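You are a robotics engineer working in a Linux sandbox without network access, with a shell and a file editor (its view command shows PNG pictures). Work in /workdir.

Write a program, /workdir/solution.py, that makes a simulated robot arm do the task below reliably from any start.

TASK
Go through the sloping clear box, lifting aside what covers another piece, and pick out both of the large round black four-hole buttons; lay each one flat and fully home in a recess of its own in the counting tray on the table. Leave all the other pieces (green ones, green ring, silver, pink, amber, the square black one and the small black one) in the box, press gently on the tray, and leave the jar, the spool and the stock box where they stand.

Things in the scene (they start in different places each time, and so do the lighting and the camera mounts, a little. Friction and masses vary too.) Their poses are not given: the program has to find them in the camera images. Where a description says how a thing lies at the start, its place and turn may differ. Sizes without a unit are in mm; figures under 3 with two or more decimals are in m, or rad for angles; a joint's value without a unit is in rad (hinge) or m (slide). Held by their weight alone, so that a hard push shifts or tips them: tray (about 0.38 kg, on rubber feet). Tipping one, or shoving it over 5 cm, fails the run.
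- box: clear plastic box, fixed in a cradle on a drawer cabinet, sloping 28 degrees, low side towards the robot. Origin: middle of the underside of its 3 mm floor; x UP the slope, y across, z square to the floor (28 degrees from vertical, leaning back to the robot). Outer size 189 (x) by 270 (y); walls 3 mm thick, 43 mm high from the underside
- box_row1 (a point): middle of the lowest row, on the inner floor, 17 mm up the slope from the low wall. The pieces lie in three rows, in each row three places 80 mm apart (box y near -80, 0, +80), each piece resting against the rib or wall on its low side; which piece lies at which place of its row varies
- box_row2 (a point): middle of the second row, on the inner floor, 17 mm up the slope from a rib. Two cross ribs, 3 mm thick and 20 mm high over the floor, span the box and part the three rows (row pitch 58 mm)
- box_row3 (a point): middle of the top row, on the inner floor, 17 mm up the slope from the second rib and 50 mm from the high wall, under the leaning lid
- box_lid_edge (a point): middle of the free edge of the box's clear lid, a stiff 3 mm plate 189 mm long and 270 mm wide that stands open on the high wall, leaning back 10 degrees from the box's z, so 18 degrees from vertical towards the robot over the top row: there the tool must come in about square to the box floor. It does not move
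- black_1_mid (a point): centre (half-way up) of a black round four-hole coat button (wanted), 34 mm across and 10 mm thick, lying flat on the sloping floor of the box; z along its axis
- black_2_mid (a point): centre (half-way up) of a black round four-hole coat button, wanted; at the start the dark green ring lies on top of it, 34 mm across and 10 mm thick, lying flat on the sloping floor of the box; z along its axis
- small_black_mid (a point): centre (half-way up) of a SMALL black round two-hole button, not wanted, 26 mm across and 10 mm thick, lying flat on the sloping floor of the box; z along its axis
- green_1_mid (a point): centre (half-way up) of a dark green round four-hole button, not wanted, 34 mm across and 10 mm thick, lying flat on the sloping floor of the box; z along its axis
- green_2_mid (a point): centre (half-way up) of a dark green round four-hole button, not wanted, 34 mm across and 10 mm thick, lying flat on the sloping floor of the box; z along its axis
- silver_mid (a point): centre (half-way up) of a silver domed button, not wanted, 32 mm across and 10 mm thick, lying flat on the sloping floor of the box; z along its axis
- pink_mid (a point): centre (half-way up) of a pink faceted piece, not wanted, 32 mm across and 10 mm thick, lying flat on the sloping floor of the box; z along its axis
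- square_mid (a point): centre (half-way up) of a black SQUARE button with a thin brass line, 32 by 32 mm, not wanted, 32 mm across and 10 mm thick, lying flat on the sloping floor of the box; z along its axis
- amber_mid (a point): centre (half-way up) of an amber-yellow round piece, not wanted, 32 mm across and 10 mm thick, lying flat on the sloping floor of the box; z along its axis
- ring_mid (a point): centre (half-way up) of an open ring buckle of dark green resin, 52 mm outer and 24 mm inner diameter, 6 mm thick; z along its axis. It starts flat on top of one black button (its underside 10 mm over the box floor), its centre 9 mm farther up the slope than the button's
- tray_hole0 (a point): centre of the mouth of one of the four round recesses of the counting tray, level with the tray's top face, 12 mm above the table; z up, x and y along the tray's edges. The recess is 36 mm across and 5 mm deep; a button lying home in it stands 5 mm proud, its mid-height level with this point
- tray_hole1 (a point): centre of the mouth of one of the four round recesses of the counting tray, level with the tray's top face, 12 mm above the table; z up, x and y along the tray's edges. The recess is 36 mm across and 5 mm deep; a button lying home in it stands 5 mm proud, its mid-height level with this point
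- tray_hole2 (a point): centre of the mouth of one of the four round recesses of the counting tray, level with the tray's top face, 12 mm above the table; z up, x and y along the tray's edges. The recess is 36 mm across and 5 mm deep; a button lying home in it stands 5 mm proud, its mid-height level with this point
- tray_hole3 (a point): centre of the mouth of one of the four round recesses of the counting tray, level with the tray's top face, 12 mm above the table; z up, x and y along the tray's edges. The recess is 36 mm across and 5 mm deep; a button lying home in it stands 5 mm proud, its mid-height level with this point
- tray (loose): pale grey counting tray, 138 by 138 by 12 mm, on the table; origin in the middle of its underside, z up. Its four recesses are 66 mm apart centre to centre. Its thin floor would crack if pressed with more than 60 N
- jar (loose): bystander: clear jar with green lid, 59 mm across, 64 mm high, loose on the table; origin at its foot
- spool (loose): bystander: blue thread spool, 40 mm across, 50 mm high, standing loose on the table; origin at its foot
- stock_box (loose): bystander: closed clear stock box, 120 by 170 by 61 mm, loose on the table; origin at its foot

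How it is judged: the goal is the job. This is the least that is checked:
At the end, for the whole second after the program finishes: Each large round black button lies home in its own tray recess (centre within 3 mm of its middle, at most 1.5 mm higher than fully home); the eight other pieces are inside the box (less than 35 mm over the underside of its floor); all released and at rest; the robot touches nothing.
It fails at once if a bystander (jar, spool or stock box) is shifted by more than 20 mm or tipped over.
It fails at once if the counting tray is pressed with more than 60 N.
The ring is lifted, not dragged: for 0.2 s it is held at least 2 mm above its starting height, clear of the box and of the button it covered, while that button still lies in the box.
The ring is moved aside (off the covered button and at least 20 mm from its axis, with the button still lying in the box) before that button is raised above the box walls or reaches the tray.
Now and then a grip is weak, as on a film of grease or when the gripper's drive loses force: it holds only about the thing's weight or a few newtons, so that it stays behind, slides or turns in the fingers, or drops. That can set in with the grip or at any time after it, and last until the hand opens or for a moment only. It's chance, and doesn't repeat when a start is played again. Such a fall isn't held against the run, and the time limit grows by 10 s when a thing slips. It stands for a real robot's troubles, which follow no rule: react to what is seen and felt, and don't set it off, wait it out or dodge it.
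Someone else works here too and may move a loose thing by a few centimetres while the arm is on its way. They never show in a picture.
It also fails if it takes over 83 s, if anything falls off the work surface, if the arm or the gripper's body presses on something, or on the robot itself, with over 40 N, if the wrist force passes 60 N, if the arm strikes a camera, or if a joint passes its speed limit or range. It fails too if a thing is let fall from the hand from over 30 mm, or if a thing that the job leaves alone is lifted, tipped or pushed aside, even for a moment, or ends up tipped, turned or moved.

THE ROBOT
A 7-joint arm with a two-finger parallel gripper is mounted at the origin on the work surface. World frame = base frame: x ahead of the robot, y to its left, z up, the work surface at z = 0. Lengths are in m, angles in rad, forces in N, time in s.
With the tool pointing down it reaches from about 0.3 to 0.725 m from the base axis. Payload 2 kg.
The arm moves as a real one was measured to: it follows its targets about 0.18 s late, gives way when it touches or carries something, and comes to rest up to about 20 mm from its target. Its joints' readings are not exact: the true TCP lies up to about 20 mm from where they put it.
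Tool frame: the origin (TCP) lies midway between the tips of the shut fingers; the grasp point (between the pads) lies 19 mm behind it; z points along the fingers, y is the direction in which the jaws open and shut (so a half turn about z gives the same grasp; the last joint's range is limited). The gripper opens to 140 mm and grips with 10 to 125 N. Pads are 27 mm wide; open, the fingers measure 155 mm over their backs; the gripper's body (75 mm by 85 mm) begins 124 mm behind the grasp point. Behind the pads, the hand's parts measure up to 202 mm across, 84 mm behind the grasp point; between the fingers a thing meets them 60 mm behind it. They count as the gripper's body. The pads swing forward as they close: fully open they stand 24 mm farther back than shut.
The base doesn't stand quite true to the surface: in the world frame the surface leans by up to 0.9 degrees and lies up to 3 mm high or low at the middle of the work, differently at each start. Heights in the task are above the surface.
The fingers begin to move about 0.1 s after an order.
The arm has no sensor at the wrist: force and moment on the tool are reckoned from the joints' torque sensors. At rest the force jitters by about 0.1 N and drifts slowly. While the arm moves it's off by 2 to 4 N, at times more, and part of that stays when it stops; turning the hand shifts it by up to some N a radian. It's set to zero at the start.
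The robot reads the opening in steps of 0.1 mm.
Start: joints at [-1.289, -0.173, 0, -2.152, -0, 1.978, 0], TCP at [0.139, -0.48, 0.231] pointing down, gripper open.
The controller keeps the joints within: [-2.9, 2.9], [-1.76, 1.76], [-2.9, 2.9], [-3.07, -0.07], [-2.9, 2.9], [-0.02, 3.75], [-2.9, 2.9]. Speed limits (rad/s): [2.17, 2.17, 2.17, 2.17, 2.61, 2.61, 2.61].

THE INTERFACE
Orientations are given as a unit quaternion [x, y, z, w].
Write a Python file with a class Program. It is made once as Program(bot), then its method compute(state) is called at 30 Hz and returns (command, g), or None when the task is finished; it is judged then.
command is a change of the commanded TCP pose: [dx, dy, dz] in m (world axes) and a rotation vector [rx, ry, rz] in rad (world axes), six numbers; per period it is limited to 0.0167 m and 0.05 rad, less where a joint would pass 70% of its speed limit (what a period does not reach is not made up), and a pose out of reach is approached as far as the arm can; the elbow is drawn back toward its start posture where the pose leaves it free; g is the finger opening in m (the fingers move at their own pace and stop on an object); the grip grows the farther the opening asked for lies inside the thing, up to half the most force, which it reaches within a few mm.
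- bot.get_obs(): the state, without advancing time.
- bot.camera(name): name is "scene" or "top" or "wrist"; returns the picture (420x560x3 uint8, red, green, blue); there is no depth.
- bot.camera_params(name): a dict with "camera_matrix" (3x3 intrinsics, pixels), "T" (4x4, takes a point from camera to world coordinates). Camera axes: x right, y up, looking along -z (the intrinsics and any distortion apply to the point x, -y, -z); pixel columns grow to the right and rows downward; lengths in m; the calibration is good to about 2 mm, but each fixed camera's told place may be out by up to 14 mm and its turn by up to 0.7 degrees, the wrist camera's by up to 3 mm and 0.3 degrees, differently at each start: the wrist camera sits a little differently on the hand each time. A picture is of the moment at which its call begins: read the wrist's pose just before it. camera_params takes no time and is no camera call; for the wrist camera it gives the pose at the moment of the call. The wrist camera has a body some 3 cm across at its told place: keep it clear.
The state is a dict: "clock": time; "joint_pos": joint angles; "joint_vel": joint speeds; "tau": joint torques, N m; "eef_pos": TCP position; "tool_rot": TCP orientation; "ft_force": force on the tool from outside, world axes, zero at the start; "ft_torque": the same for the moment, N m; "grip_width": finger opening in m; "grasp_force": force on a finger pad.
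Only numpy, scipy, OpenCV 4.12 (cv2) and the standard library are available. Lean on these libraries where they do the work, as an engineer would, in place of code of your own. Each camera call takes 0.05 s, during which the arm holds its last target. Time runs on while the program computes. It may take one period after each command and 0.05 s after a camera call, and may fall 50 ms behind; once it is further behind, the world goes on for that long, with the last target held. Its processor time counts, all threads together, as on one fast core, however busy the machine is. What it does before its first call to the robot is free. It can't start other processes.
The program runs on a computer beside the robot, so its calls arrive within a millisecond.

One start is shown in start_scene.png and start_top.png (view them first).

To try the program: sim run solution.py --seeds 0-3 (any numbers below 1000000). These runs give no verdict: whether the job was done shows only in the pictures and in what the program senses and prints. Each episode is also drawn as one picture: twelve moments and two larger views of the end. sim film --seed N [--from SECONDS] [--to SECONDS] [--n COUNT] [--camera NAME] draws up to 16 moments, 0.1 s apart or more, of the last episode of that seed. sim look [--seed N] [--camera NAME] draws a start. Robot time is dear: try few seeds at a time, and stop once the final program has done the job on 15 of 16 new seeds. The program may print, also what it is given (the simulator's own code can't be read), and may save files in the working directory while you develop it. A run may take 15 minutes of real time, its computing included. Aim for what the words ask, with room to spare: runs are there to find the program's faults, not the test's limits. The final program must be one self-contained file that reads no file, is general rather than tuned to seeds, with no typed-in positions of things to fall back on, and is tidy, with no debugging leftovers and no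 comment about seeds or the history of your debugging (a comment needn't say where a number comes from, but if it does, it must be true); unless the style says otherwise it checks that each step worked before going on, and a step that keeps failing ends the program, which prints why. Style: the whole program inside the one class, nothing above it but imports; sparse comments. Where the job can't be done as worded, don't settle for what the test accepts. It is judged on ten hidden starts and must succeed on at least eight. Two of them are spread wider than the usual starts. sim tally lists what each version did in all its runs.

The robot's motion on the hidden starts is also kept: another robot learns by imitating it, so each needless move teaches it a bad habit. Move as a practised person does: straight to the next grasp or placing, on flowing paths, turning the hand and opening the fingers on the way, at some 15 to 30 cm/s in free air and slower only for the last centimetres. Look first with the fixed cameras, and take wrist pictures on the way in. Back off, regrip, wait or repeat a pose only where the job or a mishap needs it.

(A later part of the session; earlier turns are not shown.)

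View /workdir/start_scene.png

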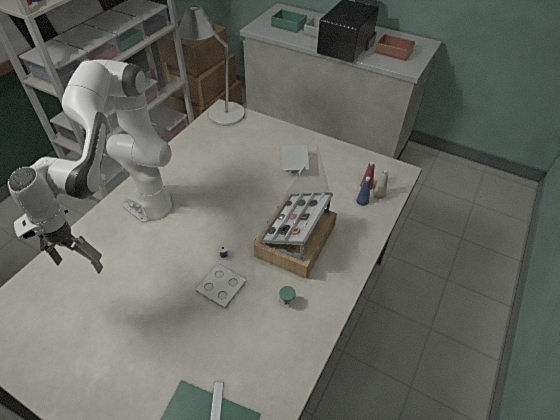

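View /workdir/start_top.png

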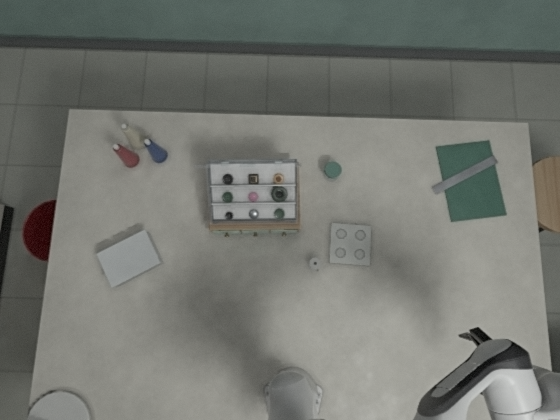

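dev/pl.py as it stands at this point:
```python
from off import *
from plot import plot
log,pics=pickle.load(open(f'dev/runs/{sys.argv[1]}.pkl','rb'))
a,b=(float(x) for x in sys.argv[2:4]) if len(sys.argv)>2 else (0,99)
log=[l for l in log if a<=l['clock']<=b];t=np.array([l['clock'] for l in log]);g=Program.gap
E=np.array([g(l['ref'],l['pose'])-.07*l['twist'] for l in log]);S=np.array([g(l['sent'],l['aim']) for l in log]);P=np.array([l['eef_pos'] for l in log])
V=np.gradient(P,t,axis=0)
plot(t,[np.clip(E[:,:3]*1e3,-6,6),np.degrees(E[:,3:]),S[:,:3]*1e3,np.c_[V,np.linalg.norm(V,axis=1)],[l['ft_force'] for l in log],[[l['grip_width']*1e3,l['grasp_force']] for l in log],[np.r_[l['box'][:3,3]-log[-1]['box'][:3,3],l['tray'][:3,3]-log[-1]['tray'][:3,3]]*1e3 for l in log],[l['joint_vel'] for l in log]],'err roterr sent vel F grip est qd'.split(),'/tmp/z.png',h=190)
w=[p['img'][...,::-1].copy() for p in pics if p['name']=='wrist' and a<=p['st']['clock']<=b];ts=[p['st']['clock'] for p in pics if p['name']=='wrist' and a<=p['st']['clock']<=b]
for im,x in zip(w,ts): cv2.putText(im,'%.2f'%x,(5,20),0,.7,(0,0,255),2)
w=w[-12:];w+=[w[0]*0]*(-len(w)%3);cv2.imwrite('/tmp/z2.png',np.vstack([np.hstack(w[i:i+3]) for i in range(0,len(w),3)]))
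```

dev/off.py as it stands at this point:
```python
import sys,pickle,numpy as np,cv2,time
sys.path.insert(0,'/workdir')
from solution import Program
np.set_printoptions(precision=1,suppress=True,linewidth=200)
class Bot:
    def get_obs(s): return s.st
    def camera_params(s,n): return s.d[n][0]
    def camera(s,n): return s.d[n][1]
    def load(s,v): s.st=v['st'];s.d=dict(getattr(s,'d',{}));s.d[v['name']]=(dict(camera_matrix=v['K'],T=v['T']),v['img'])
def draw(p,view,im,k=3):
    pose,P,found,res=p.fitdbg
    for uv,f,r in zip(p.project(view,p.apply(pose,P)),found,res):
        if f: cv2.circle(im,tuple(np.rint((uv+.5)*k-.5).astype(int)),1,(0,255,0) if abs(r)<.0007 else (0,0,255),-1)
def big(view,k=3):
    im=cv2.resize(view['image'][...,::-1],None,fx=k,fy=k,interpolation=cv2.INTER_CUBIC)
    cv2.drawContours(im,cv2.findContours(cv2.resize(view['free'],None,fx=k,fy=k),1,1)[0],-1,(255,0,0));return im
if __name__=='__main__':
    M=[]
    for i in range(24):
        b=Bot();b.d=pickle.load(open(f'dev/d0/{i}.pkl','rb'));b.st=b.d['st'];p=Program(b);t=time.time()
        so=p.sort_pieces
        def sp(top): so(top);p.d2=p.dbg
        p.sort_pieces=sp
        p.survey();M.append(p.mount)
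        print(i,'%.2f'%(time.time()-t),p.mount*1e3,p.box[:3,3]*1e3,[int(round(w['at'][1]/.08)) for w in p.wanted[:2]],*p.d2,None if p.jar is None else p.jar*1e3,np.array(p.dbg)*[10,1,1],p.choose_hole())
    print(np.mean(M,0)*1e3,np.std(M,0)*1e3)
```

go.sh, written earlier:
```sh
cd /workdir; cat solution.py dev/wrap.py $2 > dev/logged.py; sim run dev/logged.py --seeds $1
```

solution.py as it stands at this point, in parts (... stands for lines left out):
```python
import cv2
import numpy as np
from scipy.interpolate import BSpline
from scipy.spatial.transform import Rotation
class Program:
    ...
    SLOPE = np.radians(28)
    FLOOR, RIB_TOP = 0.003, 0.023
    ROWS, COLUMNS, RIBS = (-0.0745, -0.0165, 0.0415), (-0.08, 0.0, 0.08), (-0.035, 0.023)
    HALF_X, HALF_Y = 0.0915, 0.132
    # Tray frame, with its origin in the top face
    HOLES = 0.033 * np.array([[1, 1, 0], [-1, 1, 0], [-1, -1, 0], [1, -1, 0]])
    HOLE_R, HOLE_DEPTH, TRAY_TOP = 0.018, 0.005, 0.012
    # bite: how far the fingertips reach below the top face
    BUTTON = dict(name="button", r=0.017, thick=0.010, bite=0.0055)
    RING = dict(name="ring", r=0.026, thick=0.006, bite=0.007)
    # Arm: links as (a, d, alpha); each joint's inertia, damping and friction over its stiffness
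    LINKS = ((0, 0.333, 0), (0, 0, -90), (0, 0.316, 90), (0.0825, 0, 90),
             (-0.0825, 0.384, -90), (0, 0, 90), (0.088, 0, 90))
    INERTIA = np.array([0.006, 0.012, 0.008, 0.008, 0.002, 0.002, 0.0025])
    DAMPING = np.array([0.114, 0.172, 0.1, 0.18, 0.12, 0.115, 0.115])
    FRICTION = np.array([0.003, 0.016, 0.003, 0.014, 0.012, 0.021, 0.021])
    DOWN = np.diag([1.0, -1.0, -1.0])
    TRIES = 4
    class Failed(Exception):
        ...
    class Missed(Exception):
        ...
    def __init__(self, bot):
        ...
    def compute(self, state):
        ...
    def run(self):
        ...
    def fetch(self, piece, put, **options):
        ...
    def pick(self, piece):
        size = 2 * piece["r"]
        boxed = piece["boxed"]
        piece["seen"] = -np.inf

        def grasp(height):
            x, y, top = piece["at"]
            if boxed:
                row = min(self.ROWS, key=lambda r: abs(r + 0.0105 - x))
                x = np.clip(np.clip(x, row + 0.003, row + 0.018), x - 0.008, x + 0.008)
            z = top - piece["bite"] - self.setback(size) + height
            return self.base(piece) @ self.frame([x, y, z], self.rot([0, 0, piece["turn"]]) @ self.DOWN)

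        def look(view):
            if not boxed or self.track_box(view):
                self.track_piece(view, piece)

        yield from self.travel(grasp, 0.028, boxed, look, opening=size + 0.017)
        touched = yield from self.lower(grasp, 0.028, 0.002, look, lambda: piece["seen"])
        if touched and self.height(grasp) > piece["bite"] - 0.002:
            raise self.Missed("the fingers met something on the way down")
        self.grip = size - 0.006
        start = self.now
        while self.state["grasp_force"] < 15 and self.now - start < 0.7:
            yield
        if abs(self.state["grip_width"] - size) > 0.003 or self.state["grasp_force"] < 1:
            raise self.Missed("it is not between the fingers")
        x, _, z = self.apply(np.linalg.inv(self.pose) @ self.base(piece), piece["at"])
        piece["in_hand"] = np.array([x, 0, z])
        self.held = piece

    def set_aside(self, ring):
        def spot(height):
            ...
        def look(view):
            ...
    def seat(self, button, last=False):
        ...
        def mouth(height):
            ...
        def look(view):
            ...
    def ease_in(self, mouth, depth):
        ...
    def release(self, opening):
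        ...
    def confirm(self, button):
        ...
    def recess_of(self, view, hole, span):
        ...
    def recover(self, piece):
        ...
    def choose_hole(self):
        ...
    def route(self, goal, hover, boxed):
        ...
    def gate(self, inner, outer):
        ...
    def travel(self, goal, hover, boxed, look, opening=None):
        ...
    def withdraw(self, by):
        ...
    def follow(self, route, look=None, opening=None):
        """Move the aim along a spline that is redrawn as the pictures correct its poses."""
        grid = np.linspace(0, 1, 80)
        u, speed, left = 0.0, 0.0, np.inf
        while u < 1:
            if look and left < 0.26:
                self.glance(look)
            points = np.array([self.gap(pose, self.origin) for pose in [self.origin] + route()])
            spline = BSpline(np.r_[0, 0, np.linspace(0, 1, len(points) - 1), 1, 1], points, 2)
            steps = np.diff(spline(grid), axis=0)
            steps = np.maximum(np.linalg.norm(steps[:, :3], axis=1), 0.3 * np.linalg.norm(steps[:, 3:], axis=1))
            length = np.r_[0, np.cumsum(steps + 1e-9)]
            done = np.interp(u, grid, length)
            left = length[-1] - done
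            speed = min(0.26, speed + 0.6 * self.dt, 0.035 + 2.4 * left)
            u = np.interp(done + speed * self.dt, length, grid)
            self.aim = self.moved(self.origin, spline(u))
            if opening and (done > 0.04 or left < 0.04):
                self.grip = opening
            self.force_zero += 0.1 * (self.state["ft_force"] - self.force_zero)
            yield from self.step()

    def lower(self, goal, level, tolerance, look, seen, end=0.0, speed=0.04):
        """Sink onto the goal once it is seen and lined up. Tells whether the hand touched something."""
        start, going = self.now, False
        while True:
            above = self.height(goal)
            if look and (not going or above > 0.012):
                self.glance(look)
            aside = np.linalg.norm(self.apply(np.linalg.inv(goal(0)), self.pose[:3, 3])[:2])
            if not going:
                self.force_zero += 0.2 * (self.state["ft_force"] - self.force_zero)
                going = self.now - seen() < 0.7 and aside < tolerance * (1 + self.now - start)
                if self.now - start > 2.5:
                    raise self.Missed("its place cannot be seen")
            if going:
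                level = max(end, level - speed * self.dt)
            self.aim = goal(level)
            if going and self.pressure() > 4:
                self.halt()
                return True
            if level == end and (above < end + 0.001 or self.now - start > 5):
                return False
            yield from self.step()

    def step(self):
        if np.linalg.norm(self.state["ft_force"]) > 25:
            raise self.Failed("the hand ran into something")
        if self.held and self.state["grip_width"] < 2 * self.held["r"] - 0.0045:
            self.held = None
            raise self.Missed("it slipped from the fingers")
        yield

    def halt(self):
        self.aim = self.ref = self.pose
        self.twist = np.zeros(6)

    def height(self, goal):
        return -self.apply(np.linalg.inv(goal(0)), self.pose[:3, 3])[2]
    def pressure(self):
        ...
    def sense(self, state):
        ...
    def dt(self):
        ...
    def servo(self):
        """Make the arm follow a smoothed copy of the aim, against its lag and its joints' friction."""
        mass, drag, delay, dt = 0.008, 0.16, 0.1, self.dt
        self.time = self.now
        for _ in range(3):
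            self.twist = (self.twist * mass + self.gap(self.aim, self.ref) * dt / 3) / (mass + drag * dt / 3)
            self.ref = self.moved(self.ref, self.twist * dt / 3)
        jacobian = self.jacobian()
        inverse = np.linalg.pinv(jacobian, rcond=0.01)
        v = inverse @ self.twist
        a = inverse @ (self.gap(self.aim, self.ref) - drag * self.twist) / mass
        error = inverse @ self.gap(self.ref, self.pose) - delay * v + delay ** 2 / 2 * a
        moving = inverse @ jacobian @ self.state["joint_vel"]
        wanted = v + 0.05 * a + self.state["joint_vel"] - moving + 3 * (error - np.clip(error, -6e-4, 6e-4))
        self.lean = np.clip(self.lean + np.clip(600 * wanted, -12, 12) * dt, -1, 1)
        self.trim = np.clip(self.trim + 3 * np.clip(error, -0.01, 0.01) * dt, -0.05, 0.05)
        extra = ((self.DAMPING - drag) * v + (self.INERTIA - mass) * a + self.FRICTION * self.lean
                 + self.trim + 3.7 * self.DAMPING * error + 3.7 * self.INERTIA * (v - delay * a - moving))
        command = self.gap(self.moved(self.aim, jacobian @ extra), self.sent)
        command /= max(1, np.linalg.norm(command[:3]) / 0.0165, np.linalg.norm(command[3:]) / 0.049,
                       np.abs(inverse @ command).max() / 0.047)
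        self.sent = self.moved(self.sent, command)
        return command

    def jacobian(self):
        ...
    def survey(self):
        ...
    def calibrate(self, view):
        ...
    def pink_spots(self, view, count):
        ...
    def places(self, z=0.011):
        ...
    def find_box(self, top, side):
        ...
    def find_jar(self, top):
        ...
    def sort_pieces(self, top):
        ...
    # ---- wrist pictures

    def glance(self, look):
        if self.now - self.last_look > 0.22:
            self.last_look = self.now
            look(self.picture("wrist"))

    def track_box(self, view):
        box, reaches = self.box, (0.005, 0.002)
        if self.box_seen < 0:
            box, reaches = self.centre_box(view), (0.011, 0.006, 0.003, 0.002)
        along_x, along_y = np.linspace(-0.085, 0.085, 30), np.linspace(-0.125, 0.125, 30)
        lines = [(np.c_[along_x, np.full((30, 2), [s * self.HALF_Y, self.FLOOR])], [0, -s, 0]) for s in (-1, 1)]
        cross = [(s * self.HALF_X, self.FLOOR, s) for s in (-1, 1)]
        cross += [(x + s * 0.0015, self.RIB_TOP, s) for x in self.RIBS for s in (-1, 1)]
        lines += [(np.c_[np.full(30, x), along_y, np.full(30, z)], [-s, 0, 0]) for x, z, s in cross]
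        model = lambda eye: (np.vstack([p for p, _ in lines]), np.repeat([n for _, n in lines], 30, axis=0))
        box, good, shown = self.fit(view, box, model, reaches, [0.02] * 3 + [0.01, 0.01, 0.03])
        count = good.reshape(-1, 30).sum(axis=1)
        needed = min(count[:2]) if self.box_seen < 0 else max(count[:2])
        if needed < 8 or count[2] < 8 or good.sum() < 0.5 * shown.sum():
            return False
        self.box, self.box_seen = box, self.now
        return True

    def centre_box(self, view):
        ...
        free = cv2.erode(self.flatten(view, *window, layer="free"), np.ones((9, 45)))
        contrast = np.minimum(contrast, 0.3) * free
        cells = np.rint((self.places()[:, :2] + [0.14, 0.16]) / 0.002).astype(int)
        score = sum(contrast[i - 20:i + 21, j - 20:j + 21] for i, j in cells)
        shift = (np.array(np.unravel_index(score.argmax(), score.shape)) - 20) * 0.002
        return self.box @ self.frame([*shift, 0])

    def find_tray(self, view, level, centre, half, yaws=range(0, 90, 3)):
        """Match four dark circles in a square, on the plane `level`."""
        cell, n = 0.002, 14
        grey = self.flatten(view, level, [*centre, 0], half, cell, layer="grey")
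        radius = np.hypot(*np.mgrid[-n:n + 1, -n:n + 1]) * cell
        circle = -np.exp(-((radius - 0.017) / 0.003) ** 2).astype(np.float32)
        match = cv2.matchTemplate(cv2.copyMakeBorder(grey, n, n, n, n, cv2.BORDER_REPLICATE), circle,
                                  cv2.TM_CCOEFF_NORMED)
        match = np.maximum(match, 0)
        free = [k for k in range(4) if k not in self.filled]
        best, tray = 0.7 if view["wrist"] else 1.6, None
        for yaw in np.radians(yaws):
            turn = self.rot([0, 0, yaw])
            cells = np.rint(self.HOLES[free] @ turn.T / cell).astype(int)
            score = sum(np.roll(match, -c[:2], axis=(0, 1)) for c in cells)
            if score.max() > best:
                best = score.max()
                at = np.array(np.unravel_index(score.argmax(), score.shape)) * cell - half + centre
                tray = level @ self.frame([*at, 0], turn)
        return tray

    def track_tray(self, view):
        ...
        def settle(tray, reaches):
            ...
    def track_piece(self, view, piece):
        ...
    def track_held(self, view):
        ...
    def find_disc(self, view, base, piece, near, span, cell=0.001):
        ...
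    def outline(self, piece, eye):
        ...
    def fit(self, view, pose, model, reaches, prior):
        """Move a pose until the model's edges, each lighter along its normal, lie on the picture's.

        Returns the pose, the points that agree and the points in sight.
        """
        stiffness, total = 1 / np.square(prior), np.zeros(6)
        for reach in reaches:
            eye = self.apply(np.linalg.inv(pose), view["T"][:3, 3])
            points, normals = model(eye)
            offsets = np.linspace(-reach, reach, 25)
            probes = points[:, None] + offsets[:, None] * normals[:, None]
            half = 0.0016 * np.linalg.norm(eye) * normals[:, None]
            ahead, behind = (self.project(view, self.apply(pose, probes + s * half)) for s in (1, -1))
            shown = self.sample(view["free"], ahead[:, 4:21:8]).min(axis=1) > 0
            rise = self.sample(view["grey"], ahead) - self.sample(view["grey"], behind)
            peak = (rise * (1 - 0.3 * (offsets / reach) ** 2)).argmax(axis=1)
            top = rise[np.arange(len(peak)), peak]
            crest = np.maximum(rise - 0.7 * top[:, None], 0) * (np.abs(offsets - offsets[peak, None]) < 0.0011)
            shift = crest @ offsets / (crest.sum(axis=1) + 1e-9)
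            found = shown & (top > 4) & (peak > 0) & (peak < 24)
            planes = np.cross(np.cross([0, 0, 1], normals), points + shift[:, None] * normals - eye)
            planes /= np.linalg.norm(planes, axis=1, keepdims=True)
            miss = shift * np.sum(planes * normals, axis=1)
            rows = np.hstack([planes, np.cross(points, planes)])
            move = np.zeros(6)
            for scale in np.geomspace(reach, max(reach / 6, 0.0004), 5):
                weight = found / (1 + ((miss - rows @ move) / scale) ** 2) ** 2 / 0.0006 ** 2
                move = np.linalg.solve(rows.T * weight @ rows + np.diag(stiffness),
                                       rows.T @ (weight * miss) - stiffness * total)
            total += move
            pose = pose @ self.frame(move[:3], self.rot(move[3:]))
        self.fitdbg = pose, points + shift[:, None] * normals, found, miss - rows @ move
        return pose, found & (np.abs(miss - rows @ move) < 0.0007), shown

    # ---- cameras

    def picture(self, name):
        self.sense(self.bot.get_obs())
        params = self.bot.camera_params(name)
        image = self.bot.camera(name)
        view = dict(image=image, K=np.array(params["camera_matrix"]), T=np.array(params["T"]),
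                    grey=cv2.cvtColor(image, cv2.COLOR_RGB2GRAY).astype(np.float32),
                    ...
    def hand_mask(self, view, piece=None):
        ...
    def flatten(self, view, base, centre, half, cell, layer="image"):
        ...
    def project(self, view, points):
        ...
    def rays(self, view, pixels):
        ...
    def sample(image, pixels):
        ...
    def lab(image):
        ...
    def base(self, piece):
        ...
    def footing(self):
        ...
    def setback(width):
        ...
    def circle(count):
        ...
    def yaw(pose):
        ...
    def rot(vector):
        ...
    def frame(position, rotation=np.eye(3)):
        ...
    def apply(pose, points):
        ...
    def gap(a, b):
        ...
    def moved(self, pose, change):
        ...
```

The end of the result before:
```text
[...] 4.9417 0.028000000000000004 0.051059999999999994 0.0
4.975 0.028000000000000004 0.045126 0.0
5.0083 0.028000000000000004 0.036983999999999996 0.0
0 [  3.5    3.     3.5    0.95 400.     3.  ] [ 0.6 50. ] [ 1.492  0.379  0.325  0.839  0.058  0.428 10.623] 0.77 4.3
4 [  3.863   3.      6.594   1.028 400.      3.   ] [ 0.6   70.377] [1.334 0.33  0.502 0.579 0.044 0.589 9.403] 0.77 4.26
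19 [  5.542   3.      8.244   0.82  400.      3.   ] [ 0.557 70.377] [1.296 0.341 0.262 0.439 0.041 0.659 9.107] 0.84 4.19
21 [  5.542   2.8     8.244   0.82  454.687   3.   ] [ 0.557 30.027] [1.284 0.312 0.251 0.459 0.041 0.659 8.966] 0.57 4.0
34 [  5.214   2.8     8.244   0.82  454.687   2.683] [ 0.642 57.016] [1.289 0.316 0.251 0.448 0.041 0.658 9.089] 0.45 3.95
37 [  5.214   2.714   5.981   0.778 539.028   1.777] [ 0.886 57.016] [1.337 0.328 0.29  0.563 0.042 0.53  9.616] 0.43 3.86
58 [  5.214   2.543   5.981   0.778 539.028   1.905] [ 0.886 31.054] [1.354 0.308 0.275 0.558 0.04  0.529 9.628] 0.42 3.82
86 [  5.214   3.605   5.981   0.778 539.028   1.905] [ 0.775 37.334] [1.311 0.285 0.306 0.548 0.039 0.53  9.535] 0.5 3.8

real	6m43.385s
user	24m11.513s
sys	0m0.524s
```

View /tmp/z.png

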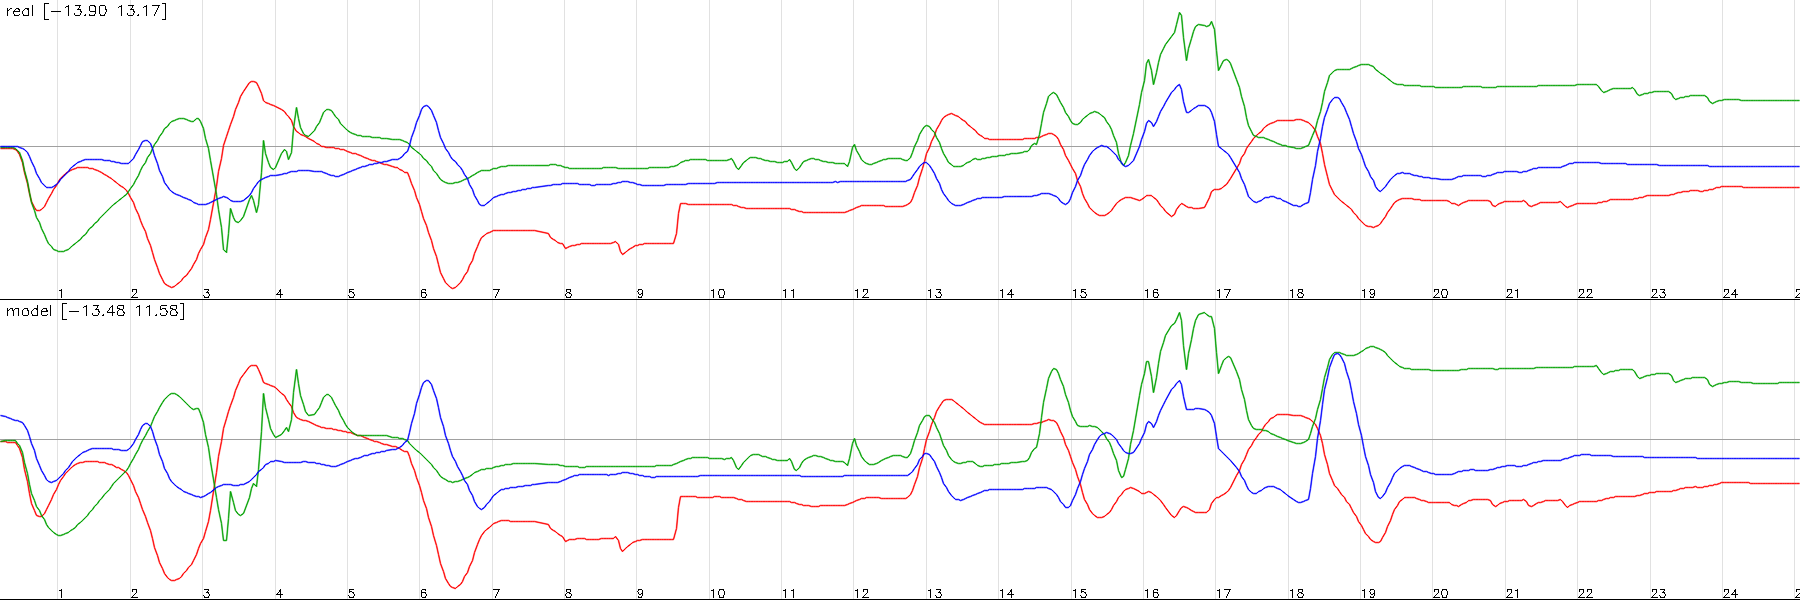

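```bash
cd /workdir; python3 - <<'E'
s=open('solution.py').read()
a=s.index("    # Arm: links");b=s.index("    DOWN =")
s=s[:a]+'''    # Arm: links as (a, d, alpha), and its response per joint and at the flange (linear, angular)
    LINKS = ((0, 0.333, 0), (0, 0, -90), (0, 0.316, 90), (0.0825, 0, 90),
             (-0.0825, 0.384, -90), (0, 0, 90), (0.088, 0, 90))
    FLANGE = 0.244
    STIFFNESS = ([40, 30, 50, 25, 35, 25, 10], 340, 12)
    DAMPING = ([4.5, 6.7, 5.6, 5.6, 3.4, 2.2, 1.1], 32, 1.6)
    INERTIA = ([0.3, 0.6, 0.3, 0.1, 0.06, 0.06, 0.06], 4.5, 0)
    FRICTION = np.array([0.63, 0.79, 0.51, 0.78, 0.6, 0.67, 0.33])
    SAG = np.array([0.13, -1.1, 0.05, 0.72, 0, 0, 0.03])
'''+s[b:]
a=s.index("        moving = inverse");b=s.index("        command = self.gap(self.moved(self.aim")
s=s[:a]+'''        moving = inverse @ jacobian @ self.state["joint_vel"]
        elbow = self.state["joint_vel"] - moving
        heading = v + elbow + 0.04 * a + 2.2 * (error - np.clip(error, -7e-4, 7e-4))
        self.lean = np.clip(self.lean + np.clip(500 * heading, -12, 12) * dt, -1, 1)
        self.trim = np.clip(self.trim + 3 * np.clip(error, -0.01, 0.01) * dt, -0.04, 0.04)
        turn = jacobian[3:]
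        slide = jacobian[:3] - np.cross(turn.T, self.FLANGE * self.pose[:3, 2]).T
        stiffness, damping, inertia = (np.diag(joints) + linear * slide.T @ slide + angular * turn.T @ turn
                                       for joints, linear, angular in (self.STIFFNESS, self.DAMPING, self.INERTIA))
        torque = (damping @ (v + elbow + 4.5 * error) + inertia @ (a + 5.5 * (v - delay * a - moving))
                  + self.FRICTION * self.lean + self.SAG)
        extra = np.linalg.solve(stiffness, torque) - drag * v - mass * a + self.trim
'''+s[b:]
s=s.replace("0.035 + 2.4 * left","0.03 + 2.2 * left").replace("end=0.0, speed=0.04","end=0.0, speed=0.032")
s=s.replace('''        self.grip = size - 0.006
        start = self.now
        while self.state["grasp_force"] < 15 and self.now - start < 0.7:
            yield
''','''        start, firm = self.now, 0
        while firm < 3 and self.now - start < 0.9:
            self.grip = max(size - 0.006, self.grip - 0.003)
            yield
            firm = firm + 1 if self.state["grasp_force"] > 15 else 0
''')
s=s.replace('''        needed = min(count[:2]) if self.box_seen < 0 else max(count[:2])
        if needed < 8 or''','''        if max(count[:2]) < 10 or''')
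open('solution.py','w').write(s)
E
sed -i 's/-.07\*l/-.1*l/' dev/pl.py; bash dev/go.sh 3-4; python3 dev/pl.py 32603
```

View /tmp/z.png

```text
seed 3: ran (7.1 s, 0.15 s of it while the program computed)
  peaks (forces smoothed over 0.04 s; joint_speed as a share of its limit): {'wrist_N': 4.96, 'joint_speed': 0.29}
  printed:
    5.4 lower 1.2s touched=0 off [-0.1  0.1  0.5] hand None
    5.8 s, button: it is not between the fingers
    Stopped: no recovery
    log 32098
seed 4: ran (6.72 s, 0.19 s of it while the program computed)
  peaks (forces smoothed over 0.04 s; joint_speed as a share of its limit): {'wrist_N': 4.34, 'joint_speed': 0.33}
  printed:
    5.0 lower 1.1s touched=0 off [-0.1 -0.3  0.9] hand None
    5.4 s, button: it is not between the fingers
    Stopped: no recovery
    log 32603
seed 3 drawn, picture: /workdir/pics/film_32_3.png
seed 4 drawn, picture: /workdir/pics/film_32_4.png
2 run
```

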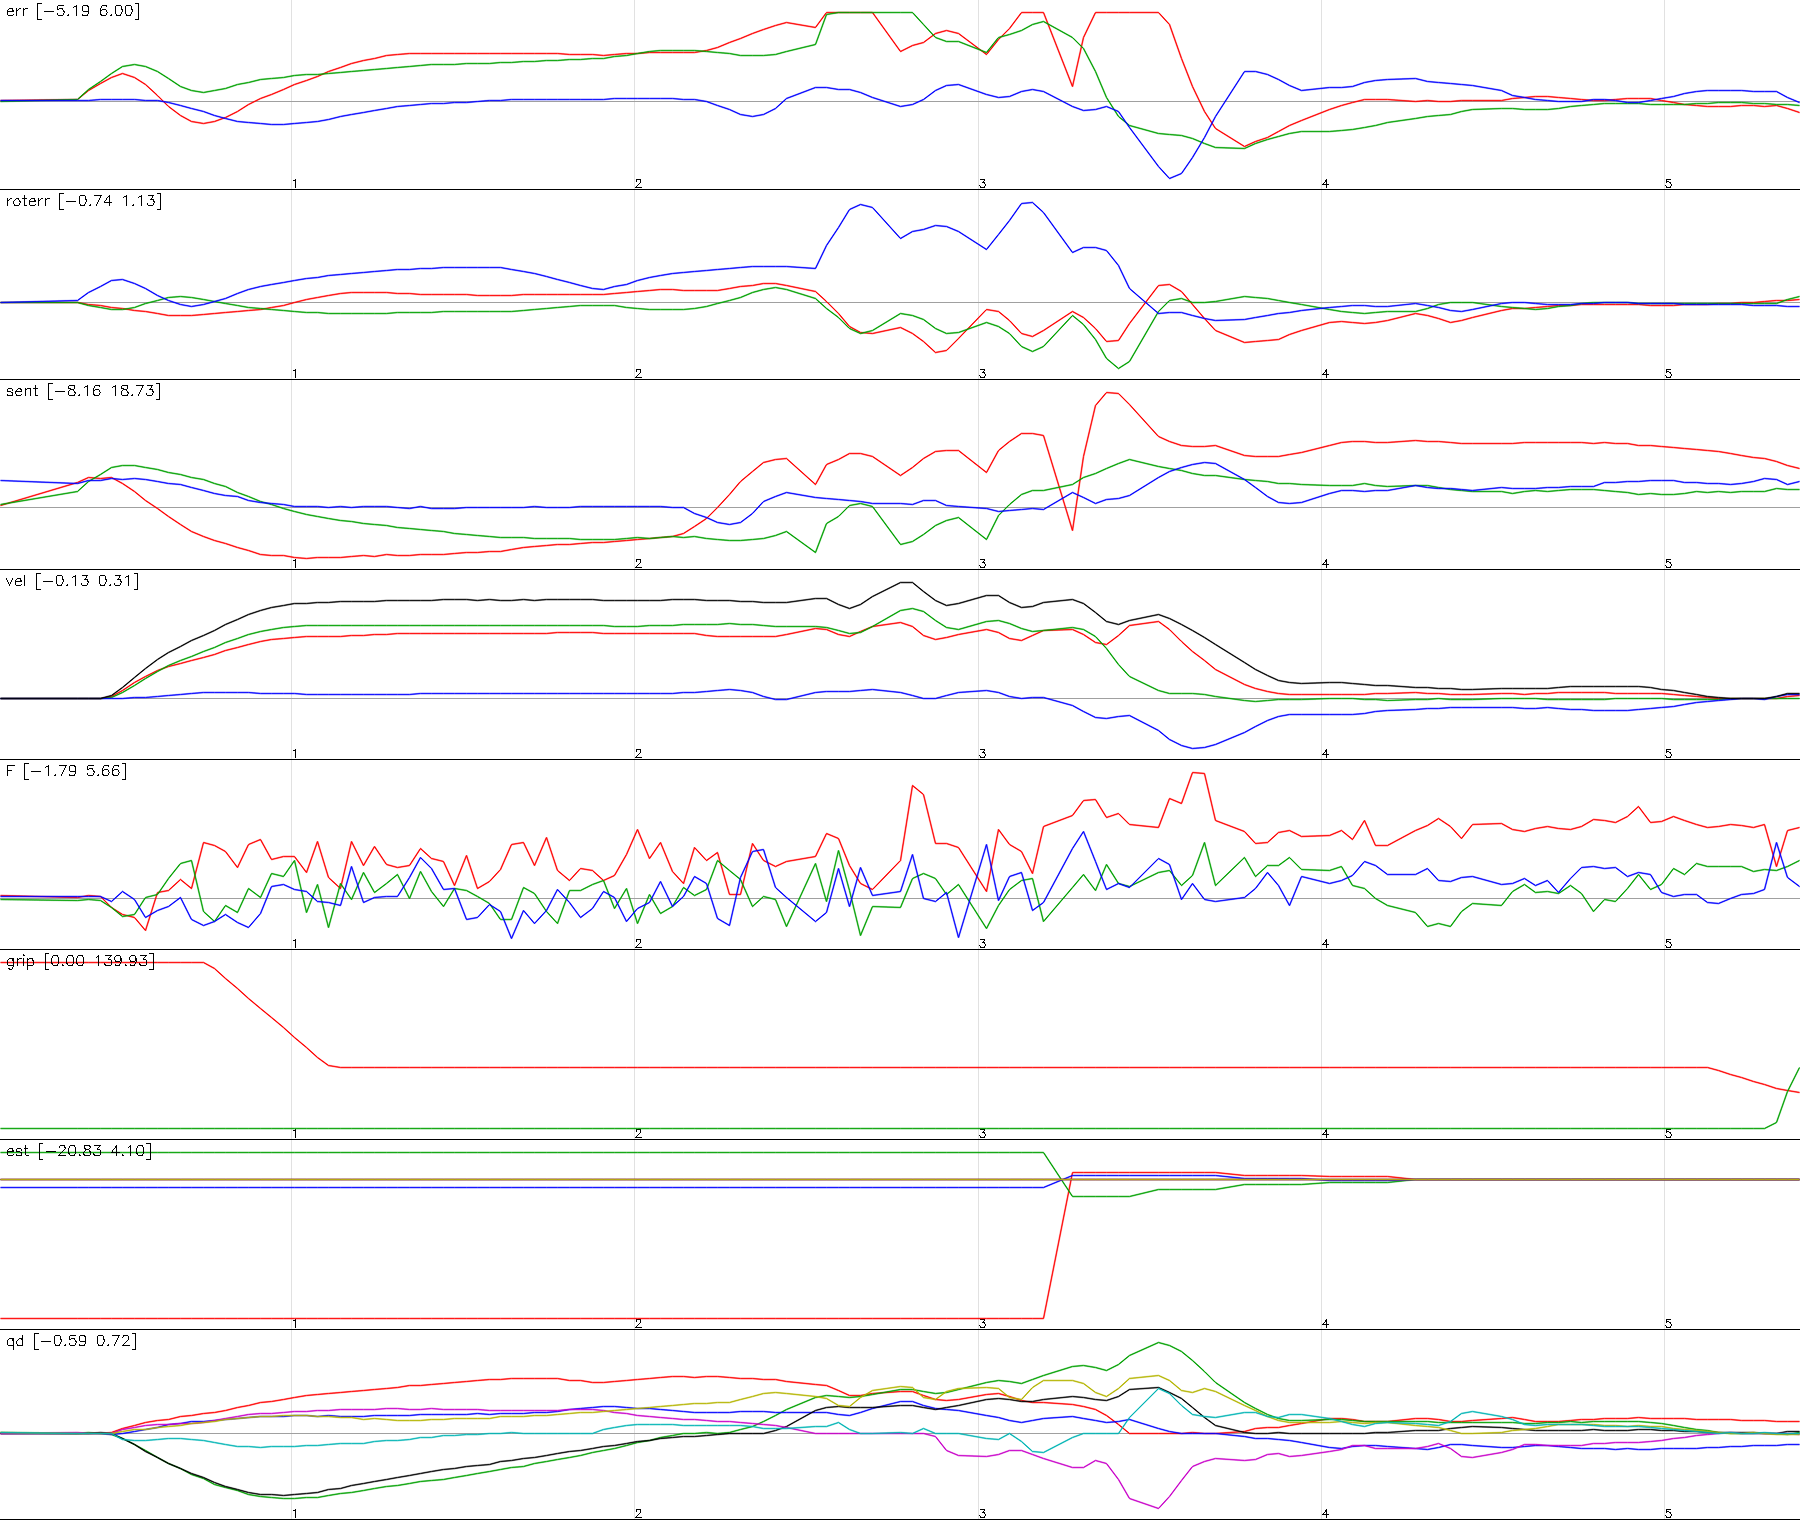

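```bash
cd /workdir; python3 -c "
import pickle
for l in pickle.load(open('dev/runs/32603.pkl','rb'))[0][-8:]: print(l['clock'],l['g'],l['grip_width'],l['grasp_force'])"
cat >> dev/off.py <<'E'
def replay(name):
    log,pics=pickle.load(open(f'/workdir/dev/runs/{name}.pkl','rb'));b=Bot();p=Program(b)
    for v in pics[3:]:
        if 'ctx' not in v: continue
        b.load(v)
        for k,x in v['ctx'].items(): setattr(p,k,x)
        yield p,p.picture(v['name']),v['st']['clock']
E
cat > dev/a.py <<'E'
from off import *
W=[]
for n in ('32603','32098'):
  k=0
  for p,view,t in replay(n):
    b0=p.box;c=p.centre_box(view);ok=p.track_box(view);pose,P,found,res=p.fitdbg
    print(t,ok,(np.linalg.inv(b0)@c)[:2,3]*1e3,(np.linalg.inv(b0)@pose)[:3,3]*1e3,(found&(abs(res)<.0007)).reshape(-1,30).sum(1),found.reshape(-1,30).sum(1))
    if k<6: im=big(view,1);draw(p,view,im,1);W.append(im)
    k+=1
cv2.imwrite('/tmp/z.png',np.vstack([np.hstack(W[i:i+3]) for i in range(0,12,3)]))
E
python3 dev/a.py
```

View /tmp/z.png

```text
5.1583 0.03599999999999999 0.048299999999999996 0.0
5.1917 0.03299999999999999 0.045402 0.0
5.225 0.02999999999999999 0.042366 0.0
5.2583 0.028000000000000004 0.039467999999999996 0.0
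5.2917 0.028000000000000004 0.036432 0.0
5.325 0.028000000000000004 0.033534 4.392831400036812
5.3583 0.028000000000000004 0.031326 30.886855088174343
5.3917 0.028000000000000004 0.029945999999999997 50.6820510327816
2.475 False [-40. -10.] [-42.6 -19.2  -4.7] [17  0  3 11  1  5 14 13] [18  0  9 11 17  7 14 14]
2.725 False [ 12. -14.] [11.1 -9.   6.4] [ 9  0  8  7  7  5 10 12] [13  0 20  8 15 12 13 13]
2.975 False [-32. -14.] [-36.5  -8.7 -23.6] [12  1  2 17  4 11 24 26] [16  2 13 17 28 16 26 26]
3.225 True [ 22. -10.] [19.9 -7.3 -8.6] [25 27 24 13 27 30 23 25] [28 29 26 15 30 30 25 25]
3.475 True [-2.  4.] [ 0.   1.  -0.1] [20 28 25 16 30 30 26 30] [20 29 26 16 30 30 29 30]
3.725 True [-8. -4.] [-0.5  0.8 -0.2] [23 21 18 10 29 29 26 30] [24 22 21 16 29 29 28 30]
3.975 True [-14.   0.] [-0.4  0.4 -0.2] [22  7 15 17 27 23 28 28] [23  8 19 17 27 27 28 28]
4.225 True [ 2. -6.] [-0.3  0.4  0.4] [21  0  8 16 26 25 27 24] [22  0 25 16 26 26 27 26]
4.475 False [-10.   8.] [-0.6  0.6  1.8] [21  0  5 17 25 25 25 26] [22  0 26 17 25 25 26 26]
2.7 False [-2.  6.] [ 2.3 -0.9  4. ] [18 21 12  0  0  0 12  0] [20 25 27  0 19  0 13  1]
2.95 True [ 4. -2.] [10.7  0.1  6. ] [11 25 22  1 23 23 17 17] [11 28 27  1 23 23 17 17]
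3.2 True [-10.   6.] [0.8 1.5 0.7] [12 18 24 12 29 27 15 15] [13 21 28 12 29 27 15 15]
3.45 True [-10.  -2.] [ 0.4  1.4 -0.1] [27 22 25 10 30 26 26 26] [29 23 28 10 30 30 26 26]
3.7 True [-10.  -2.] [-0.   1.  -0.6] [27 18 25 17 30 29 30 30] [28 22 28 17 30 30 30 30]
3.95 True [-12.   2.] [-0.2  0.7 -0.2] [14 19 22 17 28 21 29 29] [15 20 28 17 28 28 29 29]
4.2 True [-14.   8.] [-0.1  0.3 -0.1] [ 1 17 23 17 27 22 28 26] [ 2 19 26 17 27 27 28 27]
4.45 True [-12.  -4.] [-0.1  0.3 -0.3] [ 0 17 19 15 26 19 26 24] [ 0 21 26 16 26 26 26 26]
4.7 True [-12.  -2.] [-0.   0.  -0.2] [ 0 17 21 16 26 25 25 23] [ 0 21 26 16 26 26 25 24]
4.95 True [-10.  -6.] [-0.1  0.4 -0. ] [ 0 18 20 14 25 22 22 21] [ 0 21 26 15 25 25 25 23]
```

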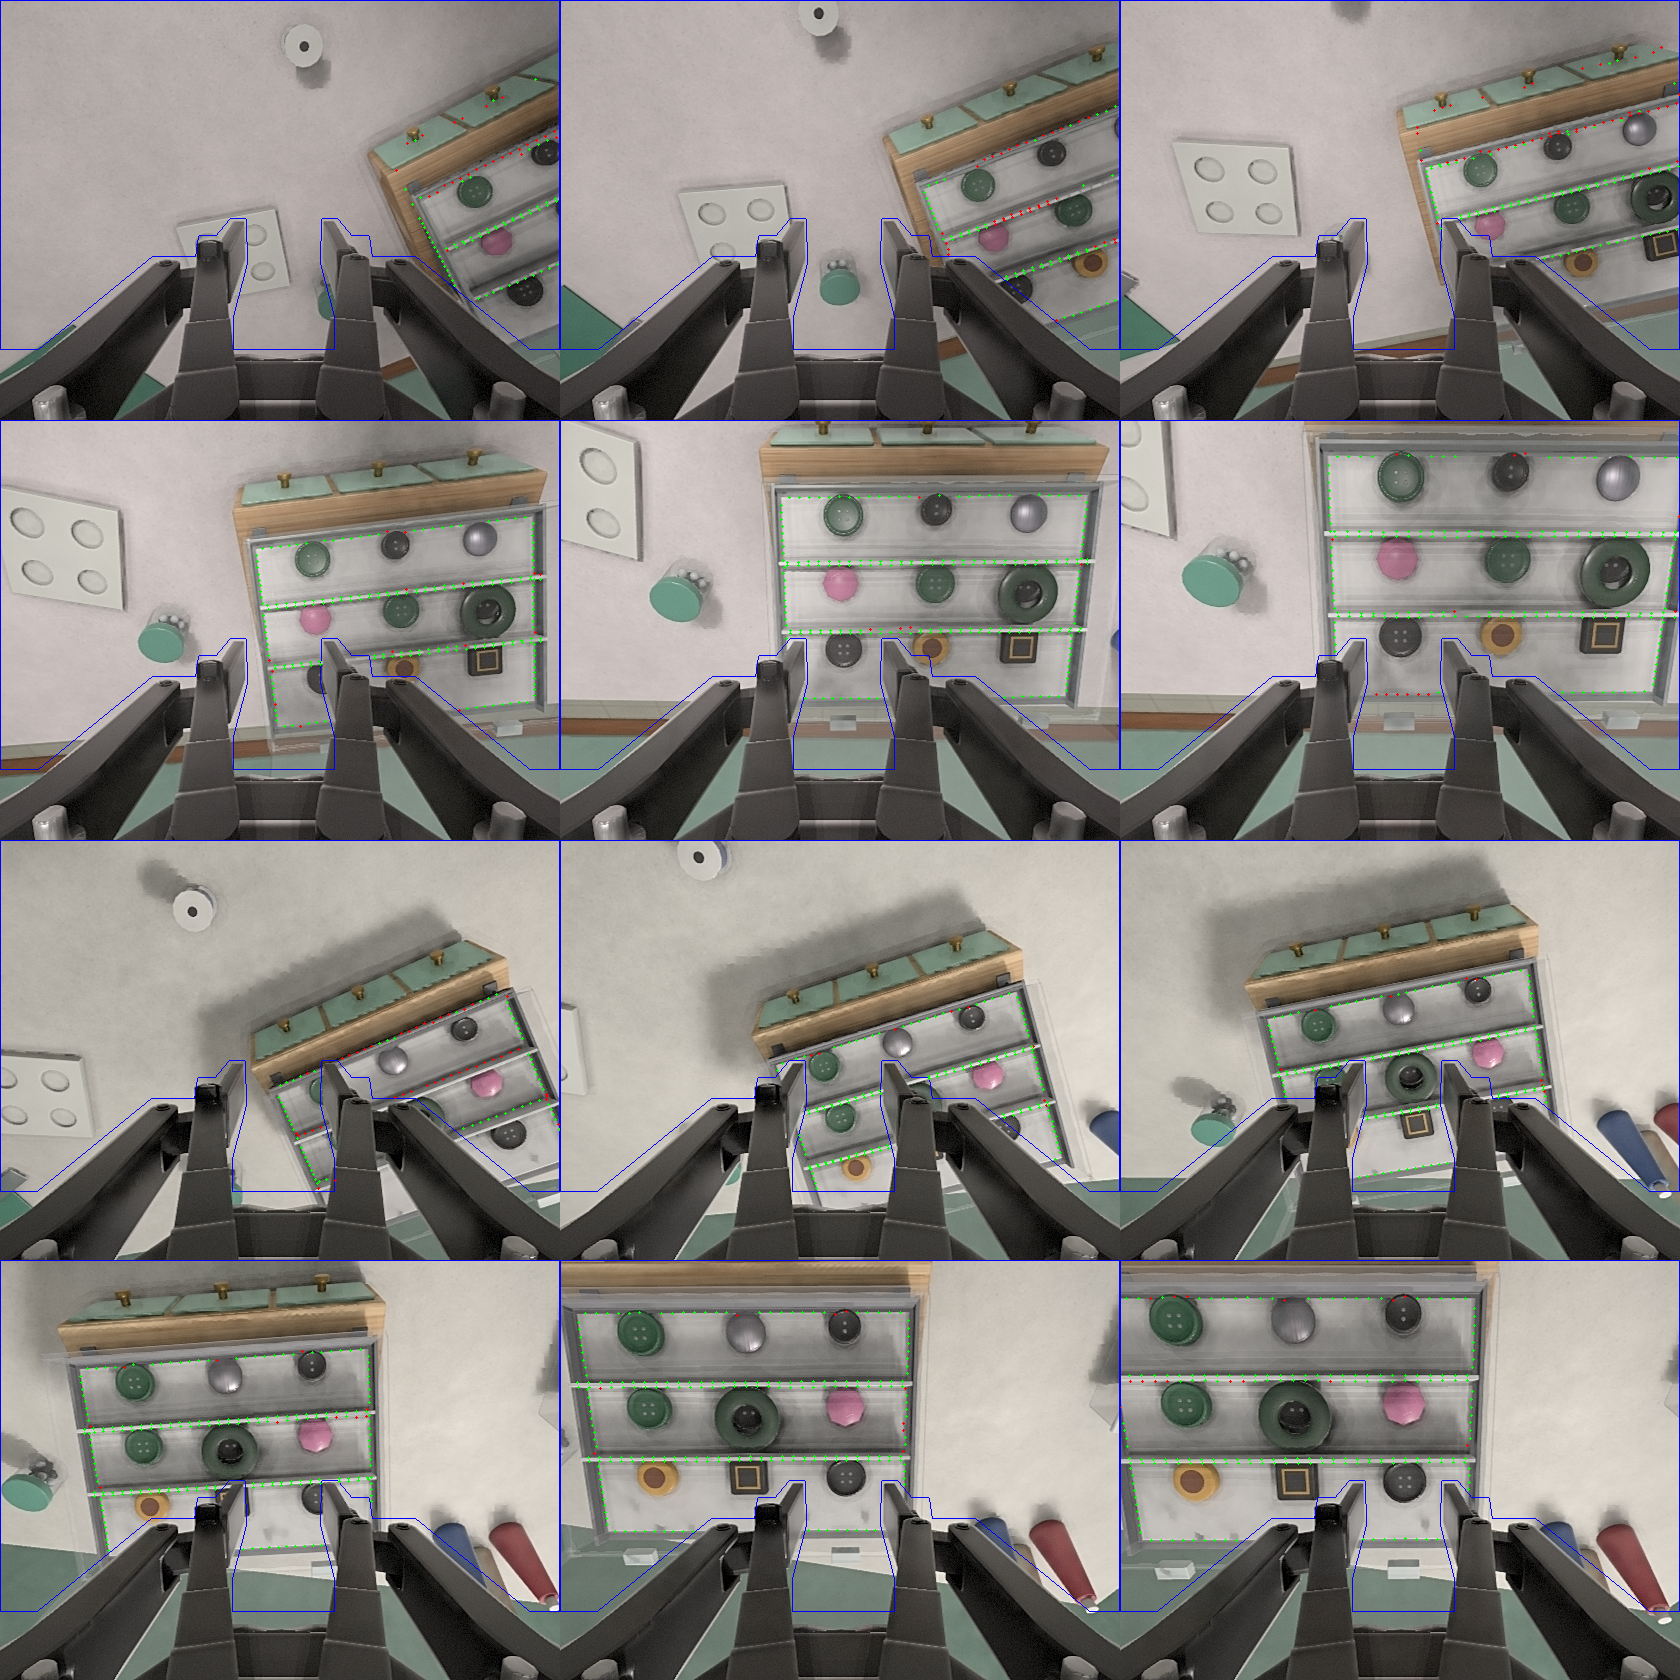

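```bash
cd /workdir; python3 - <<'E'
s=open('solution.py').read()
a=s.index("    def track_box(");b=s.index("    def find_tray(")
s=s[:a]+'''    def box_edges(self, eye=None):
        """Thirty points on each of the white floor's sides, its ends, and both edges of the ribs' tops."""
        along_x, along_y = np.linspace(-0.085, 0.085, 30), np.linspace(-0.125, 0.125, 30)
        lines = [(np.c_[along_x, np.full((30, 2), [s * self.HALF_Y, self.FLOOR])], [0, -s, 0]) for s in (-1, 1)]
        cross = [(s * self.HALF_X, self.FLOOR, s) for s in (-1, 1)]
        cross += [(x + s * 0.0015, self.RIB_TOP, s) for x in self.RIBS for s in (-1, 1)]
        lines += [(np.c_[np.full(30, x), along_y, np.full(30, z)], [-s, 0, 0]) for x, z, s in cross]
        return np.vstack([p for p, _ in lines]), np.repeat([n for _, n in lines], 30, axis=0)

    def track_box(self, view):
        box, reaches = self.box, (0.004, 0.002)
        if self.now - self.box_seen > 1:
            box, reaches = self.centre_box(view), (0.008, 0.005, 0.003, 0.002)
        box, good, shown = self.fit(view, box, self.box_edges, reaches, [0.02] * 3 + [0.01, 0.01, 0.03])
        count = good.reshape(-1, 30).sum(axis=1)
        if max(count[:2]) < 10 or (count[2:] >= 8).sum() < 5 or good.sum() < 0.6 * shown.sum():
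            return False
        self.box, self.box_seen = box, self.now
        return True

    def centre_box(self, view):
        """Slide the box's edges over the picture to where they match best."""
        points, normals = self.box_edges()
        offsets = np.arange(-36, 37) * 0.001
        probes = points[:, None] + offsets[:, None] * np.abs(normals[:, None])
        rise, free = self.contrast(view, self.box, probes, normals)
        lines = (np.clip(rise, -10, 20) * free).reshape(-1, 30, len(offsets)).mean(axis=1)
        lines = cv2.blur(cv2.dilate(lines, np.ones((1, 5))), (3, 1))
        lines[4:] *= 0.5
        return self.box @ self.frame([offsets[part.sum(axis=0).argmax()] for part in (lines[2:], lines[:2])] + [0])

'''+s[b:]
a=s.index("            half = 0.0016");b=s.index("            peak = (rise")
s=s[:a]+'''            rise, free = self.contrast(view, pose, probes, normals)
            shown = free[:, 4:21].all(axis=1)
'''+s[b:]
s=s.replace('''    # ---- cameras
''','''    def contrast(self, view, pose, probes, normals):
        """How much lighter the picture gets along the normals, and whether the hand leaves it free."""
        half = 0.0016 * np.linalg.norm(view["T"][:3, 3] - pose[:3, 3]) * normals[:, None]
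        ahead, behind = (self.project(view, self.apply(pose, probes + s * half)) for s in (1, -1))
        free = self.sample(view["free"], ahead) & self.sample(view["free"], behind)
        return self.sample(view["grey"], ahead) - self.sample(view["grey"], behind), free

    # ---- cameras
''')
s=s.replace('''max(size - 0.006, self.grip - 0.003)''','''max(size - 0.005, self.grip - 0.003)''').replace("firm < 3","firm < 2")
s=s.replace('''if abs(self.state["grip_width"] - size) > 0.003 or self.state["grasp_force"] < 1:''','''if self.empty() or self.state["grip_width"] > size + 0.002:''')
s=s.replace('''self.state["grip_width"] < 2 * self.held["r"] - 0.0045:''','''self.empty():''')
s=s.replace('''    def halt(self):''','''    def empty(self):
        return self.state["grasp_force"] < 1 and self.state["grip_width"] < self.grip + 0.001

    def halt(self):''')
open('solution.py','w').write(s)
E
python3 dev/a.py; bash dev/go.sh 3-4; python3 dev/pl.py 32603
```

```text
2.475 True [ 13. -14.] [ 13.1 -19.5  -0.1] [16  0 17  4 14 13 10 11] [17  0 17  4 14 14 11 11]
2.725 False [ 14. -31.] [ 12.  -28.5   5.7] [ 6  0  6  6  6  4 12 12] [ 8  0 19  7 19 17 13 12]
2.975 False [ 18. -18.] [ 19.5 -16.9  -9.5] [ 9  0 22 10 24 26 16 16] [16  0 23 10 26 26 16 16]
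3.225 True [ 18. -10.] [19.9 -7.3 -8.6] [25 27 24 13 27 30 23 25] [28 29 26 15 30 30 25 25]
3.475 True [-1.  1.] [ 0.   1.  -0.1] [20 28 25 16 30 30 27 30] [20 29 26 16 30 30 30 30]
3.725 True [-2.  0.] [-0.5  0.8 -0.2] [23 21 18 10 29 29 27 30] [24 21 21 16 29 29 28 30]
3.975 True [-1.  0.] [-0.3  0.4 -0.3] [22  7 17 17 27 24 28 28] [23  7 21 17 27 27 28 28]
4.225 True [ -1. -19.] [-0.2  0.4  0.2] [21  0 14 16 26 25 27 24] [22  0 24 16 26 26 27 26]
4.475 True [-1. -1.] [-0.3  0.3  0.6] [21  0  2 17 25 25 26 27] [22  0 25 17 25 25 27 27]
2.7 False [11. -0.] [ 9.9 -1.   4.8] [18 18  2  6 19 18 13 12] [20 21 19  6 19 18 13 13]
2.95 False [ 2. -0.] [ 2.7 -0.3  7.1] [ 7 24 28  0  0  1 15  0] [12 29 30  0  1 11 18  1]
3.2 True [1. 3.] [0.8 1.5 0.7] [12 18 24 12 29 27 15 14] [13 21 28 12 29 27 15 14]
3.45 True [0. 1.] [ 0.4  1.4 -0.1] [27 22 25 10 30 26 26 25] [29 23 28 10 30 30 26 25]
3.7 True [-0.  3.] [-0.   1.  -0.6] [26 18 25 17 30 29 30 30] [28 22 28 17 30 30 30 30]
3.95 True [-1.  2.] [-0.2  0.7 -0.2] [14 19 22 17 28 21 29 29] [14 20 28 17 28 28 29 29]
4.2 True [-1.  3.] [-0.1  0.3 -0.1] [ 1 18 22 16 27 23 28 26] [ 1 20 27 16 27 27 28 27]
4.45 True [-1.  3.] [-0.1  0.3 -0.2] [ 0 18 20 15 26 19 26 24] [ 0 21 26 16 26 26 26 26]
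4.7 True [0. 4.] [-0.   0.  -0.2] [ 0 17 21 16 26 26 25 23] [ 0 21 26 16 26 26 25 24]
4.95 True [-1.  3.] [-0.1  0.4 -0. ] [ 0 18 20 14 25 22 22 21] [ 0 21 26 15 25 25 25 23]
seed 3: ran (34.2 s, 0.18 s of it while the program computed)
  peaks (forces smoothed over 0.04 s; joint_speed as a share of its limit): {'wrist_N': 12.82, 'joint_speed': 0.41}; upsets: ['tray was moved 25 mm at 7.7 s']
  printed:
    5.3 lower 1.2s touched=0 off [-0.   0.   0.5] hand None
    10.6 lower 1.4s touched=1 off [-0.2 -0.3 -1.1] hand [-4.1 -0.  -6.3]
    EASE
      recess [-0.5  0.2  0. ]
    18.0 lower 1.1s touched=0 off [-0.2 -0.1  0.4] hand None
    21.0 lower 1.3s touched=1 off [ 1.3 -0.1  2.5] hand [-0.6  0.2 -9.3]
    23.6 lower 1.1s touched=0 off [ 0.  -0.2  0.7] hand None
    28.5 lower 1.3s touched=1 off [-0.2 -0.5  0. ] hand [-4.2  0.1 -6.5]
    EASE
      recess [-0.4 -0.2  0. ]
    Both buttons lie in the tray.
    log 32098
seed 4: ran (14.14 s, 0.12 s of it while the program computed)
  peaks (forces smoothed over 0.04 s; joint_speed as a share of its limit): {'wrist_N': 4.43, 'joint_speed': 0.41}
  printed:
    5.1 lower 1.1s touched=0 off [-0.1 -0.3  0.4] hand None
    9.6 lower 1.4s touched=1 off [-0.4  0.1  1.2] hand [-5.9 -1.  -6.4]
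    EASE
      recess [ 0.7 -3.2 -0. ]
    12.8 s, button: it does not lie in the recess
    Stopped: no recovery
    log 32603
seed 3 drawn, picture: /workdir/pics/film_34_3.png
seed 4 drawn, picture: /workdir/pics/film_34_4.png
2 run
```

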